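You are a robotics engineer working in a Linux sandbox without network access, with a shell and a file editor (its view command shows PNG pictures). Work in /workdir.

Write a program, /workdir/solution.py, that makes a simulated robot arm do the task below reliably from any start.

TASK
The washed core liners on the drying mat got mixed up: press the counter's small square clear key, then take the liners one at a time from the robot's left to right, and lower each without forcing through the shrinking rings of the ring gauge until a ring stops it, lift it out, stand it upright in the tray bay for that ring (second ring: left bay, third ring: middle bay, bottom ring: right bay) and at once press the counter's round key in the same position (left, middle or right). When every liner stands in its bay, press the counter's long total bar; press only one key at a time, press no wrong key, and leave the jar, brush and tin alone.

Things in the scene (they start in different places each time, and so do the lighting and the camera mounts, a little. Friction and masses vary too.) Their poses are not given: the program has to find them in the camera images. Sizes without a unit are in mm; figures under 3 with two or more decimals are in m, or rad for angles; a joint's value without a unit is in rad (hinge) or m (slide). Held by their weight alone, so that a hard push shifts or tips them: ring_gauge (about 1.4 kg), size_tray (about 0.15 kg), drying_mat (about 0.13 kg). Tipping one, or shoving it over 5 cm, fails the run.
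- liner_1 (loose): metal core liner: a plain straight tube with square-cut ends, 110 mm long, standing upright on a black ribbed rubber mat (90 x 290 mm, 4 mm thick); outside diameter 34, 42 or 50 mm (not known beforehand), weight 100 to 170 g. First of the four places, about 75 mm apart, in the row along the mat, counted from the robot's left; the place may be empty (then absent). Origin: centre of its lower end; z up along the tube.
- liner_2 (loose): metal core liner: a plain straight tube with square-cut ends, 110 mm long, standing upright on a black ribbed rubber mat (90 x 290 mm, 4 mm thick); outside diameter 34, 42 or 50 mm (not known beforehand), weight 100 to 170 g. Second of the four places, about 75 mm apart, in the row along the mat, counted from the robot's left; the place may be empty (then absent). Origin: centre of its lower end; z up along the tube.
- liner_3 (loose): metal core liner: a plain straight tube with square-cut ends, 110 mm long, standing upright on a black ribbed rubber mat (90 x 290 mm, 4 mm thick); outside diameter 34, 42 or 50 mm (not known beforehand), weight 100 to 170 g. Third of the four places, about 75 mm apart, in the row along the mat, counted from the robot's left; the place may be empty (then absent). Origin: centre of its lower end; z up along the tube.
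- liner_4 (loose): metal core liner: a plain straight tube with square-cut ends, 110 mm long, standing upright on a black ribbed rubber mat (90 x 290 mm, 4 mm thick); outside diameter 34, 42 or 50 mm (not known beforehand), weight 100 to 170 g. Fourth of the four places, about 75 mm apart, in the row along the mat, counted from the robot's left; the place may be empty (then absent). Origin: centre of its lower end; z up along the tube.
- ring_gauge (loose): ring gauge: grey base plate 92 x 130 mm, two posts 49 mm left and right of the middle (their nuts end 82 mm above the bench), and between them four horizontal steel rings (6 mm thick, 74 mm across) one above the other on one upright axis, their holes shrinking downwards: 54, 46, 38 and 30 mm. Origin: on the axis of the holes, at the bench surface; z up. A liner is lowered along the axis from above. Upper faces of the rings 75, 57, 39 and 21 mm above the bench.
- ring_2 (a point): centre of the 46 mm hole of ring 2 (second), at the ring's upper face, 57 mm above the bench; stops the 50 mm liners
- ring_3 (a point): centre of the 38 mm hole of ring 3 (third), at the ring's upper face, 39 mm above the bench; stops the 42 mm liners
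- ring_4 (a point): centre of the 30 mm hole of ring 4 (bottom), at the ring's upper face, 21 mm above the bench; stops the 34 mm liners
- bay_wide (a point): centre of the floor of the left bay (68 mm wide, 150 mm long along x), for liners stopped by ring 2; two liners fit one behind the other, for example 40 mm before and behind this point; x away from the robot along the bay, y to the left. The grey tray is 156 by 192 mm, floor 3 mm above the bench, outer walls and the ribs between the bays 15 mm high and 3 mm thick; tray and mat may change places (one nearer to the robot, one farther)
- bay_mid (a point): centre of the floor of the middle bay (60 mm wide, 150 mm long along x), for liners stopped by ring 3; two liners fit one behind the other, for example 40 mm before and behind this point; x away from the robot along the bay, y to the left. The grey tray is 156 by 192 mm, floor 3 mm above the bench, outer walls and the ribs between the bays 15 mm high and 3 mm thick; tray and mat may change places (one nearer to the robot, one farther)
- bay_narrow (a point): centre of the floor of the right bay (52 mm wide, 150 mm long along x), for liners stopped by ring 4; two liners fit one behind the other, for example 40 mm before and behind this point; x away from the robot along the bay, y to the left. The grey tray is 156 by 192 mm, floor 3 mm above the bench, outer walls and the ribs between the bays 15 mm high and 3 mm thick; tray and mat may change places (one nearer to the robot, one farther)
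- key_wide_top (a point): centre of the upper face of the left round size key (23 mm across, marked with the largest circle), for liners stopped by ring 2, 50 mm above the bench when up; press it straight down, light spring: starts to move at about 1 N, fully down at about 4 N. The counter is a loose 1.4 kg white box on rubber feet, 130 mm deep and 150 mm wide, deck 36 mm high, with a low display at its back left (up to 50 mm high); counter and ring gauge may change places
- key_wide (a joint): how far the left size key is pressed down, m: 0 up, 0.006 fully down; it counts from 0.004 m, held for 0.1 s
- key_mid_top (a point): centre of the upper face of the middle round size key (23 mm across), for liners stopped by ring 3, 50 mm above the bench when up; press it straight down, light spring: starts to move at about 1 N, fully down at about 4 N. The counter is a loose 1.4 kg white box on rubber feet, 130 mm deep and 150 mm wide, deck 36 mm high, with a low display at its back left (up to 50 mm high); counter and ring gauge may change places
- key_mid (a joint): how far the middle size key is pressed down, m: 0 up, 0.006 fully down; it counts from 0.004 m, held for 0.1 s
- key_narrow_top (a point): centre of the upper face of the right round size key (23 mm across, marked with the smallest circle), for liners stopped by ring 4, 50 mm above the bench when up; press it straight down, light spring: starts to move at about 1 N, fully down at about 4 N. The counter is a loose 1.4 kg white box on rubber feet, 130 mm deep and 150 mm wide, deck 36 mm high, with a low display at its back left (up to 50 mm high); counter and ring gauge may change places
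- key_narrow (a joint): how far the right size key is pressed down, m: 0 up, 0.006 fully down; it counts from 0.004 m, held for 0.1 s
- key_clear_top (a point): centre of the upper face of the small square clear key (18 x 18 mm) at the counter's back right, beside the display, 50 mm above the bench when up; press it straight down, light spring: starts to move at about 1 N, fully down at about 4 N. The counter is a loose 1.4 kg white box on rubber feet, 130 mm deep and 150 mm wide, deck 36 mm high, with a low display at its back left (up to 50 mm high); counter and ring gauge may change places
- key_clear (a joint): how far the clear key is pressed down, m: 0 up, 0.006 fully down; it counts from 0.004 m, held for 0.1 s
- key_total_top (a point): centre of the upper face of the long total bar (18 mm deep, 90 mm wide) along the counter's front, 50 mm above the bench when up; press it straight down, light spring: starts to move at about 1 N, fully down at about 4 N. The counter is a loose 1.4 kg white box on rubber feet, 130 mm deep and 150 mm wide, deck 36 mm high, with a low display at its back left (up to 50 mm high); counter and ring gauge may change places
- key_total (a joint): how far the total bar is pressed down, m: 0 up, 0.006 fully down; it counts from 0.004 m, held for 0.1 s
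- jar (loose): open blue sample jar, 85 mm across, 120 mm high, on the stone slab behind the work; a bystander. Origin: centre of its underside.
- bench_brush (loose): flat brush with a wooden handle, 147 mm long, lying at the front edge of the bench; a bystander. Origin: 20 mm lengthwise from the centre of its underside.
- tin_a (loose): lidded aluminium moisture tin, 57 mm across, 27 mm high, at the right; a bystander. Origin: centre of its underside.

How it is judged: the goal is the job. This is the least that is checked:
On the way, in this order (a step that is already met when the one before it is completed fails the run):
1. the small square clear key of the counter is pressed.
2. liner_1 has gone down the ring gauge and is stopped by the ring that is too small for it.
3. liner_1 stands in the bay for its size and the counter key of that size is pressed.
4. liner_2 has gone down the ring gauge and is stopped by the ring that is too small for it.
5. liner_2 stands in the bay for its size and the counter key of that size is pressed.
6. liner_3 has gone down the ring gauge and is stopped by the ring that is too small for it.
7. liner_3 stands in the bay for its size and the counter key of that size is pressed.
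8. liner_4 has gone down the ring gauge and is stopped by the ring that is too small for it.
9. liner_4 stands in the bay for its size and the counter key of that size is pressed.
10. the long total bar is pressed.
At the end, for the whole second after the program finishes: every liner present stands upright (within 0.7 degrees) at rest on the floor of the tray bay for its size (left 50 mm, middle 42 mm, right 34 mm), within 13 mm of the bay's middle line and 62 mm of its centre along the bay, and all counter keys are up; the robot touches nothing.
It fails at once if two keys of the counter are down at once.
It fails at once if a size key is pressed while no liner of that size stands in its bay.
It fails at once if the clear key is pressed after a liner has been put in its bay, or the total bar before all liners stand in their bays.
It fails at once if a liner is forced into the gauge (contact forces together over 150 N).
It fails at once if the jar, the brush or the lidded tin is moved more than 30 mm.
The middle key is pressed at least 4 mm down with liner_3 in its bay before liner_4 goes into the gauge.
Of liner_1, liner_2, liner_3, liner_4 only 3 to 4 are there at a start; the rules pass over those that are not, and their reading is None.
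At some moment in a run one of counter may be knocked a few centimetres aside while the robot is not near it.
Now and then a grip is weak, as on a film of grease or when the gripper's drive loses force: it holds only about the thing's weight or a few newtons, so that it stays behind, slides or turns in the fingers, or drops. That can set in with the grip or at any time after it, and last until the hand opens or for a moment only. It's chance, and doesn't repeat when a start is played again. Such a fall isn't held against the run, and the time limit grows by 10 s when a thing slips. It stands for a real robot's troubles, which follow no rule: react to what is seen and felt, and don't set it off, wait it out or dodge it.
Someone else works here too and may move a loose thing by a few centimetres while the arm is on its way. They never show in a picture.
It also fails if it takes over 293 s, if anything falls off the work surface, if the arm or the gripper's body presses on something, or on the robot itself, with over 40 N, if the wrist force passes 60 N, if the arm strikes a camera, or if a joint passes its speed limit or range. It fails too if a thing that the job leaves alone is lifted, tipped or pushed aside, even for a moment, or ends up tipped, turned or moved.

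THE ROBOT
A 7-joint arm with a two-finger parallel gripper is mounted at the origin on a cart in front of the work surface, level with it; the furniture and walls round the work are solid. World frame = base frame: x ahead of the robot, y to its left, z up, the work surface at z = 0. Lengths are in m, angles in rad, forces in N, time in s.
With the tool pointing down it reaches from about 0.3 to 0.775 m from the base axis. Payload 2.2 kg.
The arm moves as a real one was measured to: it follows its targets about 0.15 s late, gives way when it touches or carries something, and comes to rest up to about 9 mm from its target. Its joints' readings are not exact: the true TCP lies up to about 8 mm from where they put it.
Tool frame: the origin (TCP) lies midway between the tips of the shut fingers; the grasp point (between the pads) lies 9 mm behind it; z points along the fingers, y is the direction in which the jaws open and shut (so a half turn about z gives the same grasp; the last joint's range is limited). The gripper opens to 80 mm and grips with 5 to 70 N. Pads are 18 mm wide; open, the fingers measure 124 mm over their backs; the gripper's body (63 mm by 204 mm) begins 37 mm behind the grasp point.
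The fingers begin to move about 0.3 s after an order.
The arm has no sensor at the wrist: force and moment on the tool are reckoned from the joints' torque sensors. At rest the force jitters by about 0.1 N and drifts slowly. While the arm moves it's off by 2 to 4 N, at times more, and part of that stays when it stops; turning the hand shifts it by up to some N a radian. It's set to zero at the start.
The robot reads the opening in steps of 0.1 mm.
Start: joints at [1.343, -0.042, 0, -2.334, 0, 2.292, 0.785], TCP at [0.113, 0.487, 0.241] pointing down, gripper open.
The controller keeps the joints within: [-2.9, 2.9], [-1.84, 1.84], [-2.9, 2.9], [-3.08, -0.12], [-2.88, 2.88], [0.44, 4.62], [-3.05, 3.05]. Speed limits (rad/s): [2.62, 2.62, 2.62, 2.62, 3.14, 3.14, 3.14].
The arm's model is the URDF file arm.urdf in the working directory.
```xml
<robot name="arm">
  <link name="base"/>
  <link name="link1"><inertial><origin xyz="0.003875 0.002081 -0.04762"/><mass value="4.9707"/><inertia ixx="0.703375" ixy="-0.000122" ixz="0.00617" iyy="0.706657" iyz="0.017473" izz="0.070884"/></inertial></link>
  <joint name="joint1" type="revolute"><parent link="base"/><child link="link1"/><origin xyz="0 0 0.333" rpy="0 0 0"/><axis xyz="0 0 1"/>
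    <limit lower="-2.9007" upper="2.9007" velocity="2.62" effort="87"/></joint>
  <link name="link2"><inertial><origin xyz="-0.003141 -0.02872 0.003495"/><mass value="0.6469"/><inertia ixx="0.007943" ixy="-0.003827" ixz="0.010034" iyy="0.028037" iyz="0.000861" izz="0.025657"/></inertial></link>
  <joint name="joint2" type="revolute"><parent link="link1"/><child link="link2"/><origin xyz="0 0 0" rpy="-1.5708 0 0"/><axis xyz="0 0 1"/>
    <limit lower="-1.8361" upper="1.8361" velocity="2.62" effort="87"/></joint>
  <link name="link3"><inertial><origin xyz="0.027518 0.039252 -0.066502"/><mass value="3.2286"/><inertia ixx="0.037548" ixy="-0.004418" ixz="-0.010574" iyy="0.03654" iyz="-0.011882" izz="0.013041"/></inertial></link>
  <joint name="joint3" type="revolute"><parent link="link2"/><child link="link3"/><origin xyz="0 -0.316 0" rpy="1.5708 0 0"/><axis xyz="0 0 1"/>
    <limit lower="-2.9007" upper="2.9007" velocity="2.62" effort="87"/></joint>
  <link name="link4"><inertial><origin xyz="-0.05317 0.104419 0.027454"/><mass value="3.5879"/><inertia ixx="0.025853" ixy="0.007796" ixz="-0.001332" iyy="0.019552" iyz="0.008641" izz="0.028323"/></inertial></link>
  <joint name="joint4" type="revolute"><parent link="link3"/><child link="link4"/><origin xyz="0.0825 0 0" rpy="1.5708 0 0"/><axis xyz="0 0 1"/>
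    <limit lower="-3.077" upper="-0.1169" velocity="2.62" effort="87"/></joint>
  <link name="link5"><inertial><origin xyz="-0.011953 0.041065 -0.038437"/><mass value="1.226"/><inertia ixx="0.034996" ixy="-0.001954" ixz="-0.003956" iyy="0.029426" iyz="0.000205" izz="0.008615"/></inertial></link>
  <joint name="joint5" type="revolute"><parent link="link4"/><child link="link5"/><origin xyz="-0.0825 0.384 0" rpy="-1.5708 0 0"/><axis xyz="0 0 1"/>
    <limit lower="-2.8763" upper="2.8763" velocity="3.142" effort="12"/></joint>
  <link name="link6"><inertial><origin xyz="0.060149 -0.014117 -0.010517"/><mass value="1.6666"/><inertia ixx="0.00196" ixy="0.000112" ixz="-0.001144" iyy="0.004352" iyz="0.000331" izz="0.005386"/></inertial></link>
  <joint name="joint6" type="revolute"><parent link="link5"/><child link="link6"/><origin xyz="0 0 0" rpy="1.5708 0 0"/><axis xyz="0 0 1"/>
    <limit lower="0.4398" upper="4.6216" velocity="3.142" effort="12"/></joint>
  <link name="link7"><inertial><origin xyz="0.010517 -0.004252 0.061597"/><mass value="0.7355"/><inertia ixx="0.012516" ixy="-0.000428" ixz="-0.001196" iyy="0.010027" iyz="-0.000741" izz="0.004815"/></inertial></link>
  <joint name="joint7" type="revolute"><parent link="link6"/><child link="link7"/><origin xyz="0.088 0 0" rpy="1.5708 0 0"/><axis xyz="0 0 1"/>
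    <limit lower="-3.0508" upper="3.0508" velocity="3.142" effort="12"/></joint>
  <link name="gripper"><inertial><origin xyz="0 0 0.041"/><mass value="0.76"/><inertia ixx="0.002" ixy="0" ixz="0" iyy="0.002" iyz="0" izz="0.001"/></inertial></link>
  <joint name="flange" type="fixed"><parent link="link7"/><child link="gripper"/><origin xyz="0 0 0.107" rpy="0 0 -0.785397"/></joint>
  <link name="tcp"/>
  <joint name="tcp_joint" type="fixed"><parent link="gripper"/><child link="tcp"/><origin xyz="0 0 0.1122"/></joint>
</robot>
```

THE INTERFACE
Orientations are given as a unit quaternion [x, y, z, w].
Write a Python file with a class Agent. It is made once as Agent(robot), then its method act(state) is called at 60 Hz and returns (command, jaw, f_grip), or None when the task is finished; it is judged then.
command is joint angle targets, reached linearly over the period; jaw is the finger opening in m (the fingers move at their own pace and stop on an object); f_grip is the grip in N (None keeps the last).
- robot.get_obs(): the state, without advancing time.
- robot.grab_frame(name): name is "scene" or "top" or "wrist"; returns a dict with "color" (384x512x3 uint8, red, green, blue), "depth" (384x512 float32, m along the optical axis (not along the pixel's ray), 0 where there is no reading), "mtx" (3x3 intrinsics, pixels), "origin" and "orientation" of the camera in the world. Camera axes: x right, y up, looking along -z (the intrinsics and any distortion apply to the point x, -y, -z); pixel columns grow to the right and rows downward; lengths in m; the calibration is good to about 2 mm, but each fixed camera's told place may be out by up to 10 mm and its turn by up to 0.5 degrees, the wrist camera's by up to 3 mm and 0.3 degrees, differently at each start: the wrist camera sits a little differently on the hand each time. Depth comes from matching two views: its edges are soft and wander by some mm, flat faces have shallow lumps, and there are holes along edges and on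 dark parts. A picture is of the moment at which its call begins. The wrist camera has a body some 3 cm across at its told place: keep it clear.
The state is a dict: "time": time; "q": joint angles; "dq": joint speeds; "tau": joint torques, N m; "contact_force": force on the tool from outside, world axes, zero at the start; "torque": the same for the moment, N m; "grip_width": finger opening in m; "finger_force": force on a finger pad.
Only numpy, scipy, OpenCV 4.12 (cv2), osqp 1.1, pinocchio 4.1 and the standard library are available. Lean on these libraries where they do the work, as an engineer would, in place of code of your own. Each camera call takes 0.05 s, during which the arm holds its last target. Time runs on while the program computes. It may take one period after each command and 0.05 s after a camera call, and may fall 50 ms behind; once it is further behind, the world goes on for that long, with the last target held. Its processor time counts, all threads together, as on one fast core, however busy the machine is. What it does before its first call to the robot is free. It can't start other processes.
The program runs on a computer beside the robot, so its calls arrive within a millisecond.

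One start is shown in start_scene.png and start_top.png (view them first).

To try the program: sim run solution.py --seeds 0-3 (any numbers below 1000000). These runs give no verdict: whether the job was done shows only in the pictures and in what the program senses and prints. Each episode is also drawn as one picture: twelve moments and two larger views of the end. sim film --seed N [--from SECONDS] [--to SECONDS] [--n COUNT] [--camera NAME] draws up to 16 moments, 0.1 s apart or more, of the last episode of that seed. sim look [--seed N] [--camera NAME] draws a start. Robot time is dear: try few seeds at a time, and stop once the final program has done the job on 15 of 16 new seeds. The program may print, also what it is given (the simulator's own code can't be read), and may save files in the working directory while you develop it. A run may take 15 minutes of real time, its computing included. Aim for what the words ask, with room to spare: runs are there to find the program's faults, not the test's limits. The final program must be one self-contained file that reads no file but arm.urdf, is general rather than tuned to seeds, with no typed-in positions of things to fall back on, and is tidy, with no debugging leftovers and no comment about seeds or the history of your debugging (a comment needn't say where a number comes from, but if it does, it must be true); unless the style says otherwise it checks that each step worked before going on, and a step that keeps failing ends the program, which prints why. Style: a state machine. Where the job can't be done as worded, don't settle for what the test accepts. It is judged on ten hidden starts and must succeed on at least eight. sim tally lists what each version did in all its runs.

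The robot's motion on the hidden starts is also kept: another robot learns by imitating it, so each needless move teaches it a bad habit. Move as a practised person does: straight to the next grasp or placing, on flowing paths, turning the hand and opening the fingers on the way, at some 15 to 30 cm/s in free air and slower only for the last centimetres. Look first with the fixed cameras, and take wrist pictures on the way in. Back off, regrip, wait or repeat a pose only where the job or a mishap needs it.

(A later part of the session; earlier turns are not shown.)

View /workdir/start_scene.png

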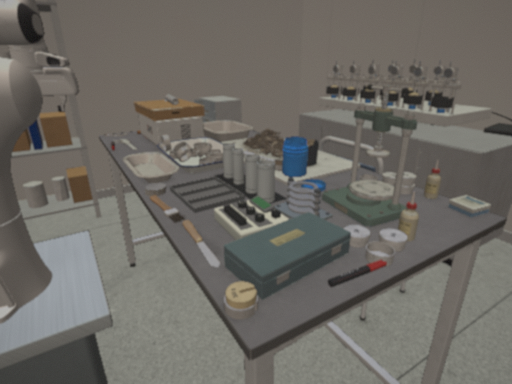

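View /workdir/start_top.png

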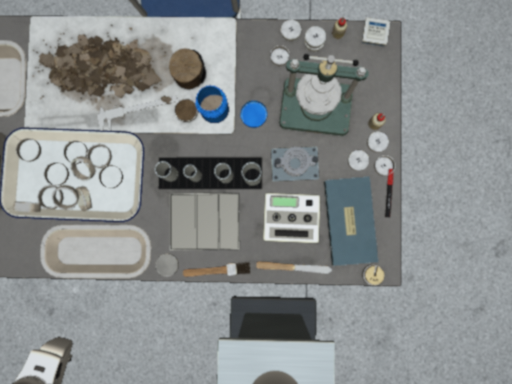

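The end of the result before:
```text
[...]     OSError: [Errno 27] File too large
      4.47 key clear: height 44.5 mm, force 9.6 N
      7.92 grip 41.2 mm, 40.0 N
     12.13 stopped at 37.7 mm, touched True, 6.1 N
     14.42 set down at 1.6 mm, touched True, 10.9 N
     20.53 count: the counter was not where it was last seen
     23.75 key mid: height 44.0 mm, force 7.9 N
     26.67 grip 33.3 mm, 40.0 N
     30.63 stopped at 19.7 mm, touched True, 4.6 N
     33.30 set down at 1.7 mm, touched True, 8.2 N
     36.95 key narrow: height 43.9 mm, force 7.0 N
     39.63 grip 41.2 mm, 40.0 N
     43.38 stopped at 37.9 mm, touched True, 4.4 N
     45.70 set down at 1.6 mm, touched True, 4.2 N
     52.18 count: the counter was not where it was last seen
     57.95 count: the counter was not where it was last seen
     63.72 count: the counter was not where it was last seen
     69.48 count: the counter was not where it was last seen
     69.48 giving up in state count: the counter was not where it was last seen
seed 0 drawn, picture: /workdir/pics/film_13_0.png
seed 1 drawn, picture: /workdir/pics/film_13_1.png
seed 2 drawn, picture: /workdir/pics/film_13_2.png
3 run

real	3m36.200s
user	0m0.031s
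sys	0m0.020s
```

```bash
cd /workdir; ls -la data/run*; python dev/show.py 3204 7 17 8;  python dev/id3.py 3204 8033
```

View /workdir/data/a.png

```text
-rw-r--r-- 1 agent agent 55697716 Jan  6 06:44 data/run_3204.pkl
-rw-r--r-- 1 agent agent 67108864 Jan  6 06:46 data/run_7812.pkl
-rw-r--r-- 1 agent agent 56820430 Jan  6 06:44 data/run_8033.pkl
7.12 [621.2 315.4  81.7] ref[620.6 315.7  81.6] yaw-1.05 e[ 0.8 -0.6 -0.2 -1.  -0.  -0.5  0.2] F[-0.1 -9.4 -0.6] w53.8 ff0 
7.25 [621.1 315.5  81.7] ref[620.6 315.7  81.6] yaw-1.05 e[ 0.7 -0.6 -0.2 -1.  -0.  -0.5  0.2] F[-0.6 -9.8  0.4] w41.4 ff40 
7.30 ## grip 41.2 mm, 40.0 N
7.38 [621.1 315.5  81.7] ref[620.6 315.7  82.7] yaw-1.05 e[ 0.7 -0.6 -0.2 -1.  -0.  -0.5  0.2] F[-0.3 -9.9  0.6] w41.2 ff40 
7.52 ## gauge
7.52 [621.  315.6  82.8] ref[620.6 315.6  91.3] yaw-1.05 e[ 0.6 -4.1 -0.2 -1.8 -0.  -2.8  0.2] F[ 1.1 -8.9 -3. ] w41.2 ff40 
7.65 [621.2 315.7  93.9] ref[620.7 314.6 111.4] yaw-1.05 e[ 0.3 -8.3 -0.2 -4.5 -0.  -3.   0.1] F[ 2.4 -9.6 -4.4] w41.2 ff40 
7.78 [621.6 315.4 119.9] ref[620.9 310.3 141.1] yaw-1.05 e[-1.8 -7.8 -0.2 -8.6 -0.   0.7 -2.5] F[ 2.1 -7.7 -4.1] w41.2 ff40 
7.88 PIC15  tcp[621.6 311.9 145.3] m[ 569.3 -108.7    0. ] 0.00 0.00 0.000 tube [ -0.9   0.1 -31.6] [4.1 3.5]
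7.97 [621.5 306.6 168.3] ref[621.4 300.9 187.9] yaw-1.05 e[-1.3 -1.8 -0.2 -5.8 -0.2  4.7 -2.4] F[  0.9 -11.   -1.3] w41.2 ff40 
8.10 [621.6 297.4 198.8] ref[622.3 286.4 208.9] yaw-1.05 e[-0.2  0.4 -0.2 -2.1 -0.2  3.2 -1.6] F[ 2.2 -7.8 -0.9] w41.2 ff40 
8.25 PIC16 UNTRUSTED1 tcp[622.8 275.2 212.9] m[ 569.3 -108.7    0. ] 0.00 0.00 0.000 tube [ -0.9   0.1 -31.7] [3.1 3.5]
8.28 [623.2 267.1 213.4] ref[624.8 243.2 214.7] yaw-1.05 e[-3.3 -4.1  1.2 -5.8 -0.3  5.8 -3.1] F[ 0.3 -7.6 -0.3] w41.2 ff40 
8.42 [626.2 230.1 212.8] ref[626.9 205.9 214.8] yaw-1.05 e[-3.  -7.3  2.3 -7.4 -0.3  4.  -2.9] F[-0.  -9.7 -1.9] w41.2 ff40 
8.55 [628.8 192.1 213.7] ref[629.1 168.7 215. ] yaw-1.05 e[-1.9 -5.4  2.3 -5.6 -0.3  1.8 -1.7] F[ 0.9 -8.2 -1.8] w41.2 ff40 
8.62 PIC17  tcp[629.5 173.4 214.5] m[621.3  16.4   0. ] 0.82 0.03 0.000 tube [ -0.8   0.1 -31.7] [3. 3.]
8.73 [630.6 140.9 215.2] ref[632.  117.4 214.9] yaw-1.05 e[-2.8  0.2  2.6 -0.5 -0.4  1.3 -1.9] F[ 2.4 -8.9 -2.2] w41.2 ff40 
8.87 [632.4 104.6 214.8] ref[634.2  80.2 214.5] yaw-1.05 e[-4.5  0.8  2.6  1.1 -0.5 -0.1 -2.8] F[ 1.1 -8.9 -1.8] w41.2 ff40 
8.98 PIC18  tcp[634.5  71.5 213.8] m[640.  -33.8   0. ] 0.78 0.47 0.015 tube [ -0.9   0.2 -31.7] [2.8 3. ]
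9.05 [635.7  52.1 212.5] ref[637.1  30.1 208.1] yaw-1.05 e[-2.   0.5  2.8  1.  -0.4 -0.8 -0.3] F[  0.3 -12.1  -3.4] w41.2 ff40 
9.20 PIC19  tcp[636.9  12.8 204.5] m[639.8 -34.8   0. ] 0.73 0.85 0.033 tube [ -0.8   0.1 -31.6] [2.3 3.7]
9.23 [637.4   4.3 201.1] ref[639.6 -14.6 190.4] yaw-1.05 e[-3.3  6.   2.9  4.7 -0.4  0.5 -0.7] F[ 0.3 -9.6 -0.9] w41.2 ff40 
9.42 [639.5 -30.1 179.1] ref[640.6 -34.2 172.2] yaw-1.05 e[-1.3  1.2  2.8  3.5 -0.4 -2.1  1.4] F[  0.6 -12.7  -3.4] w41.2 ff40 
9.42 PIC20  tcp[639.5 -30.1 179.1] m[640.  -35.7   0. ] 0.77 0.66 0.027 tube [ -0.9   0.1 -31.7] [2.9 3.9]
9.55 [640.5 -36.1 167.4] ref[640.7 -35.5 166. ] yaw-1.05 e[-1.1 -2.4  2.7  1.  -0.5 -3.3  2.6] F[  1.5 -11.5  -3.2] w41.2 ff40 
9.68 [640.9 -35.5 165. ] ref[640.7 -35.8 163. ] yaw-1.05 e[-1.9 -0.3  1.8 -0.3 -0.5 -0.5  1.7] F[  0.8 -11.5  -1.7] w41.2 ff40 
9.82 [640.8 -35.5 163.3] ref[640.7 -35.9 157.4] yaw-1.05 e[-2.3  3.1  1.7 -0.6 -0.5  3.3  1.4] F[  1.5 -11.6  -0.1] w41.2 ff40 
9.95 [640.2 -35.5 155.5] ref[640.7 -35.9 150.2] yaw-1.05 e[-2.3  2.5  1.7  1.9 -0.5  0.8  1.4] F[  1.1 -11.9   0.3] w41.2 ff40 
10.08 [640.4 -35.5 146.7] ref[640.7 -35.9 142.8] yaw-1.05 e[-2.3 -0.4  1.7  1.3 -0.5 -1.5  1.4] F[ 0.8 -9.5 -1.2] w41.2 ff40 
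10.22 [640.9 -35.6 139.9] ref[640.7 -35.9 135.5] yaw-1.05 e[-2.1 -0.7  1.7 -0.4 -0.5 -0.6  1.4] F[  1.6 -10.8  -1.6] w41.2 ff40 
10.35 [641.  -35.8 133.3] ref[640.7 -35.9 128.3] yaw-1.05 e[-1.9  0.3  1.7 -1.2 -0.5  1.4  1.4] F[  1.4 -11.1  -0.6] w41.2 ff40 
10.48 [640.7 -35.8 126.2] ref[640.7 -35.9 122.4] yaw-1.05 e[-1.9  0.4  1.7 -0.2 -0.5  0.8  1.4] F[ 1.5 -8.7 -1.8] w41.2 ff40 
10.62 [640.8 -35.8 120.5] ref[640.7 -35.9 118. ] yaw-1.05 e[-1.9 -0.5  1.7 -0.4 -0.5  0.   1.4] F[ 1.2 -9.7 -1. ] w41.2 ff40 Y
10.75 [640.9 -35.8 116.5] ref[640.7 -35.9 114.2] yaw-1.05 e[-1.9 -0.3  1.7 -0.6 -0.5  0.2  1.4] F[ 1.1 -9.9 -0.5] w41.2 ff40 Y
10.88 [641.4 -35.8 116.1] ref[640.7 -35.9 115. ] yaw-1.05 e[-1.9  1.2  1.7 -0.7 -0.4 -0.3  1.4] F[  0.3 -10.1   3.2] w41.2 ff40 Y
10.98 ## stopped at 37.8 mm, touched True, 4.2 N
10.98 PIC21  tcp[641.4 -35.8 116.1] tube [ -0.8   0.1 -31.7] [2.3 4. ]
11.07 [641.4 -35.7 116.2] ref[640.7 -35.9 118.1] yaw-1.05 e[-1.9  0.6  1.6 -0.7 -0.4 -0.9  1.3] F[  0.6 -10.    2.4] w41.2 ff40 
11.20 [641.  -35.7 119.6] ref[640.7 -35.9 130.7] yaw-1.05 e[-1.8 -3.9  1.5 -0.5 -0.4 -4.2  1.4] F[ 0.6 -9.9 -3.7] w41.2 ff40 
11.33 [640.8 -35.7 135.5] ref[640.7 -35.9 151. ] yaw-1.05 e[-1.7 -4.1  1.5  0.4 -0.4 -5.   1.4] F[ -0.1 -10.5  -4.5] w41.2 ff40 
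11.35 ## place
11.47 [641.1 -35.8 159.6] ref[639.1 -33.1 171.5] yaw-1.05 e[-1.4  0.5  1.5 -0.7 -0.4 -0.4  1.7] F[  1.1 -10.4  -3.3] w41.2 ff40 
11.60 [637.5 -31.1 179.8] ref[630.2 -17.6 188.2] yaw-1.05 e[ 2.6  0.2  0.6 -4.2 -0.4  4.1  2.1] F[  1.8 -11.8  -0.5] w41.2 ff40 
11.72 PIC22  tcp[627.7 -13.3 191.4] m[554.1 151.7 271.5] 0.45 0.04 0.000 tube [ -0.9   0.1 -31.7] [3.9 1.6]
11.78 [619.4   2.4 197.1] ref[607.4  21.8 205.4] yaw-1.05 e[ 2.  -5.5 -1.5 -5.6 -0.4  2.5  0.5] F[ 3.  -9.5 -2.7] w41.2 ff40 
11.92 [601.5  34.2 207.8] ref[589.3  53.1 212.4] yaw-1.05 e[ 0.7 -4.9 -1.7 -5.3 -0.4  3.1  0.1] F[ 3.6 -9.5 -1.5] w41.2 ff40 
12.08 PIC23  tcp[578.   72.1 214.2] m[430.6 142.7 -52.7] 0.36 0.25 0.004 tube [ -0.9   0.1 -31.7] [3.5 2.8]
12.10 [575.6  76.1 214. ] ref[564.7  95.5 208.6] yaw-1.05 e[ 3.1  1.1 -1.8 -1.8 -0.4  4.3  1.9] F[  1.9 -11.9  -0. ] w41.2 ff40 
12.23 [557.7 105.5 205.8] ref[549.2 122.3 191.8] yaw-1.05 e[ 2.5  5.7 -1.8  1.8 -0.4  4.6  1.5] F[  0.8 -10.1   0.5] w41.2 ff40 
12.37 [542.7 130.7 184.1] ref[535.2 146.6 167.5] yaw-1.05 e[ 2.9  5.  -1.8  3.8 -0.5  1.9  1.8] F[  0.6 -10.3   0.5] w41.2 ff40 
12.45 PIC24  tcp[534.4 145.6 167.4] m[468.8 196.  -50.8] 0.85 0.45 0.059 tube [ -0.9   0.1 -31.7] [2.6 2.3]
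12.55 [524.4 163.8 147.9] ref[518.5 175.6 135.1] yaw-1.05 e[ 1.9 -1.2 -1.7  1.8 -0.5 -1.5  0.9] F[ 1.6 -9.5 -1.5] w41.2 ff40 
12.67 PIC25  tcp[516.2 179.5 129.7] m[468.8 195.9 -49.2] 0.88 0.58 0.084 tube [ -0.9   0.2 -31.7] [2.9 3.3]
12.73 [513.5 184.4 121. ] ref[513.  185.3 112.4] yaw-1.05 e[-0.4  0.4 -1.6  1.1 -0.5 -1.  -1.8] F[ 0.4 -8.8 -2.2] w41.2 ff40 
12.87 [512.3 186.1 108.7] ref[513.  185.5 102.6] yaw-1.05 e[-0.4  1.8 -1.   1.9 -0.5 -0.5 -2.2] F[  2.  -10.6  -1.3] w41.2 ff40 
13.00 [512.4 185.5 100.3] ref[513.  185.5  94.6] yaw-1.05 e[-0.4  3.1  0.1  2.8 -0.5 -0.4 -2.2] F[  2.4 -10.6  -0.7] w41.2 ff40 
13.13 [512.2 185.4  92.2] ref[513.  185.5  87.3] yaw-1.05 e[-0.4  3.2  0.1  3.5 -0.5 -0.9 -2.2] F[  1.6 -10.6  -0.8] w41.2 ff40 
13.27 [512.4 185.5  85.3] ref[513.  185.5  82.4] yaw-1.05 e[-0.4  1.6  0.1  2.6 -0.4 -1.5 -2.2] F[  0.7 -11.7  -2.3] w41.2 ff40 
13.40 [512.7 185.6  81. ] ref[513.  185.5  79. ] yaw-1.05 e[-0.4  0.9  0.1  1.4 -0.4 -1.2 -2.2] F[ -1.  -10.9  -1.3] w41.2 ff40 Y
13.45 ## set down at 1.6 mm, touched True, 8.4 N
13.53 [513.1 185.7  80. ] ref[513.  185.5  78.9] yaw-1.05 e[-0.3  2.8  0.1  1.5 -0.4 -0.9 -2.2] F[ -1.3 -10.2   0.2] w41.2 ff40 Y
13.67 [513.2 185.7  80. ] ref[513.  185.5  78.9] yaw-1.05 e[-0.4  2.8  0.1  1.4 -0.4 -0.9 -2.2] F[ -1.4 -10.3   0.2] w41.2 ff40 Y
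13.80 [513.2 185.7  80. ] ref[513.  185.5  78.9] yaw-1.05 e[-0.3  2.8  0.1  1.4 -0.4 -0.9 -2.2] F[ -1.  -10.3  -0.2] w43.5 ff0 Y
13.93 [513.2 185.7  80. ] ref[513.  185.5  79.5] yaw-1.05 e[-0.4  2.8  0.1  1.4 -0.4 -0.9 -2.2] F[ -1.1 -10.2  -0. ] w54.0 ff0 
14.07 [513.3 185.8  80.8] ref[513.  185.5  87. ] yaw-1.05 e[-0.4 -0.7  0.1  0.7 -0.4 -4.  -2.2] F[-1.3 -9.9 -1.3] w55.9 ff0 
14.20 [513.7 185.9  91.4] ref[513.  185.5 104.3] yaw-1.05 e[-0.3 -3.7  0.1 -1.8 -0.4 -3.6 -2.2] F[  0.1 -10.5  -2.4] w55.9 ff0 
14.37 ## count
14.37 PIC26  tcp[514.2 186.1 118.9] L [611.  246.7 113.2] [619.8 176.9 113.8] [628.8  97.3 113.2] [512.8 186.1 113. ](True, array([0., 0.]), 0.113)
14.38 [514.2 186.  121.8] ref[512.8 184.4 132.3] yaw-1.05 e[-0.3  1.2  0.2 -3.2 -0.3  2.5 -2.2] F[  1.2 -11.1  -0.8] w55.9 ff0 
14.52 [512.6 183.4 140.8] ref[510.3 171.9 142.7] yaw-1.05 e[-2.9  4.5  0.2 -2.9 -0.3  6.3 -3.5] F[ 1.4 -8.7  0.7] w55.9 ff0 
14.65 [507.8 163.7 144.2] ref[504.3 142.5 140.7] yaw-1.05 e[-2.6  1.7  0.3 -2.2 -0.3  7.3 -2. ] F[ 2.1 -7.8 -1.8] w55.9 ff0 
14.73 PIC27  tcp[504.3 142.6 140.5] m[470.8 -28.  104.4] 0.93 0.10 0.000 L [611.  246.7 113.2] [620.  176.6 113.4] [628.8  97.3 113.2] [513.  185.9 113. ]
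14.83 [499.5 114.2 134.3] ref[494.4  93.4 130.4] yaw-1.05 e[ 2.1 -3.9  1.1 -2.  -0.3 -0.2  1.2] F[  1.7 -11.2  -0.1] w43.5 ff0 
14.97 [492.5  80.5 126.9] ref[487.2  58.1 121. ] yaw-1.05 e[-1.5 -2.4  1.1 -3.4 -0.3  1.5 -1.2] F[ 0.7 -9.4 -0.2] w30.3 ff0 
15.10 PIC28  tcp[484.9  46.3 118. ] m[469.7 -28.5 107.5] 0.63 0.44 0.013 L [611.  246.7 113.2] [620.  176.6 113.4] [628.8  97.3 113.2] [513.  185.9 113. ]
15.15 [481.8  32.3 114.2] ref[477.4   9.9 107.3] yaw-1.05 e[-2.9  1.7  1.3 -0.2 -0.3  2.1 -1.6] F[  0.1 -11.2  -1.5] w12.0 ff0 
15.32 PIC29  tcp[473.2  -8.8 102.5] m[469.9 -23.7 126.9] 0.45 0.70 0.009 L [611.  246.7 113.2] [620.  176.6 113.4] [628.8  97.3 113.2] [513.  185.9 113. ]
15.33 [472.5 -12.1 101.1] ref[470.9 -22.5  92.1] yaw-1.05 e[-0.6  5.9  1.5  2.8 -0.3  1.9 -0. ] F[  1.  -10.1   0. ] w0.5 ff0 
15.47 [469.3 -28.1  88.5] ref[469.9 -27.3  79.3] yaw-1.05 e[ 3.5  4.4  1.5  3.1 -0.3  0.6  4.7] F[ -0.  -11.4  -0.8] w0.5 ff0 
15.53 PIC30  tcp[469.  -28.9  81.6] m[468.8 -23.9 123.5] 0.47 0.65 0.007 L [611.  246.7 113.2] [620.  176.6 113.4] [628.8  97.3 113.2] [513.  185.9 113. ]
15.65 [469.2 -27.2  69.8] ref[469.9 -27.3  65.2] yaw-1.05 e[ 1.7 -0.  -1.8  2.3 -0.3 -2.8  3.6] F[ 3.4 -9.6 -1.8] w0.5 ff0 
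15.75 PIC31  tcp[469.9 -27.1  63.8] m[468.5 -23.6 119.5] 0.53 0.54 0.002 L [611.  246.7 113.2] [620.  176.6 113.4] [628.8  97.3 113.2] [513.  185.9 113. ]
15.83 [470.3 -27.1  61.8] ref[469.9 -27.3  62. ] yaw-1.05 e[ 1.6 -2.2 -1.9 -0.8 -0.3 -2.7  3.6] F[ 1.9 -9.3 -1.3] w0.5 ff0 
15.97 PIC32  tcp[470.3 -27.1  61.7] m[467.6 -23.4 111.3] 0.53 0.48 0.007 L [611.  246.7 113.2] [620.  176.6 113.4] [628.8  97.3 113.2] [513.  185.9 113. ]
16.02 [470.3 -27.1  61.7] ref[469.9 -27.3  62. ] yaw-1.05 e[ 1.6 -1.5 -1.9 -0.7 -0.3 -2.   3.6] F[ 1.4 -8.8 -0.9] w0.5 ff0 
16.18 PIC33  tcp[470.3 -27.1  61.7] m[467.5 -23.5 112.7] 0.53 0.49 0.006 L [611.  246.7 113.2] [620.  176.6 113.4] [628.8  97.3 113.2] [513.  185.9 113. ]
16.20 [470.3 -27.1  61.7] ref[469.9 -27.3  62. ] yaw-1.05 e[ 1.6 -1.5 -1.9 -0.6 -0.2 -2.   3.1] F[ 1.6 -8.8 -0.9] w0.5 ff0 
16.33 [470.3 -27.1  61.7] ref[469.9 -27.3  62. ] yaw-1.05 e[ 1.6 -1.5 -2.  -0.6 -0.3 -2.   2.9] F[ 1.2 -8.7 -0.6] w0.5 ff0 
16.40 PIC34  tcp[470.3 -27.1  61.7] m[467.8 -23.7 121.7] 0.54 0.49 0.003 L [611.  246.7 113.2] [620.  176.6 113.4] [628.8  97.3 113.2] [513.  185.9 113. ]
16.52 [470.3 -27.   61.7] ref[469.9 -27.3  62. ] yaw-1.05 e[ 1.6 -1.4 -2.  -0.6 -0.2 -2.   2.7] F[ 1.5 -8.8 -0.7] w0.5 ff0 
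16.62 PIC35  tcp[470.3 -27.1  61.7] m[467.5 -23.4 107.6] 0.53 0.48 0.008 L [611.  246.7 113.2] [620.  176.6 113.4] [628.8  97.3 113.2] [513.  185.9 113. ]
16.70 [470.3 -27.   61.7] ref[469.9 -27.3  62. ] yaw-1.05 e[ 1.6 -1.4 -2.  -0.6 -0.2 -2.   2.4] F[ 1.4 -8.6 -0.9] w0.5 ff0 
16.83 PIC36  tcp[470.3 -27.   61.7] m[467.7 -23.4 116.3] 0.54 0.49 0.007 L [611.  246.7 113.2] [620.  176.6 113.4] [628.8  97.3 113.2] [513.  185.9 113. ]
16.88 [470.3 -27.   61.7] ref[469.9 -27.3  62. ] yaw-1.05 e[ 1.6 -1.4 -2.  -0.6 -0.2 -2.   2.3] F[ 1.6 -8.7 -0.9] w0.5 ff0 
errors [ 0.  10.8  3.1  7.2 21.6 -9.2  0.   2.   3.9  1.4  1.6] cpu [  0.    0.9  79.5 373.4]
3204 0.068
0 [0.842 1.161 0.079 0.122] 0.287 514
1 [ 1.416  0.584  0.155 -1.257] 0.425 1396
2 [ 0.499 12.561  0.169  0.081] 0.32 101
3 [0.608 0.63  0.057 0.725] 0.231 1149
4 [ 0.484 -0.632  0.05  -0.484] 0.017 76
5 [0.861 0.189 0.05  0.366] 0.063 1396
6 [ 0.368  0.151  0.036 -0.075] 0.021 517
8033 0.068
0 [0.889 1.042 0.084 0.111] 0.28 548
1 [ 1.547  0.244  0.174 -1.302] 0.367 1427
2 [0.522 9.593 0.087 0.13 ] 0.287 86
3 [0.572 1.199 0.058 0.758] 0.258 1153
4 [ 0.472 -0.16   0.073 -0.472] 0.015 59
5 [0.878 0.11  0.054 0.348] 0.077 1414
6 [ 0.362  0.166  0.037 -0.074] 0.019 527
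```

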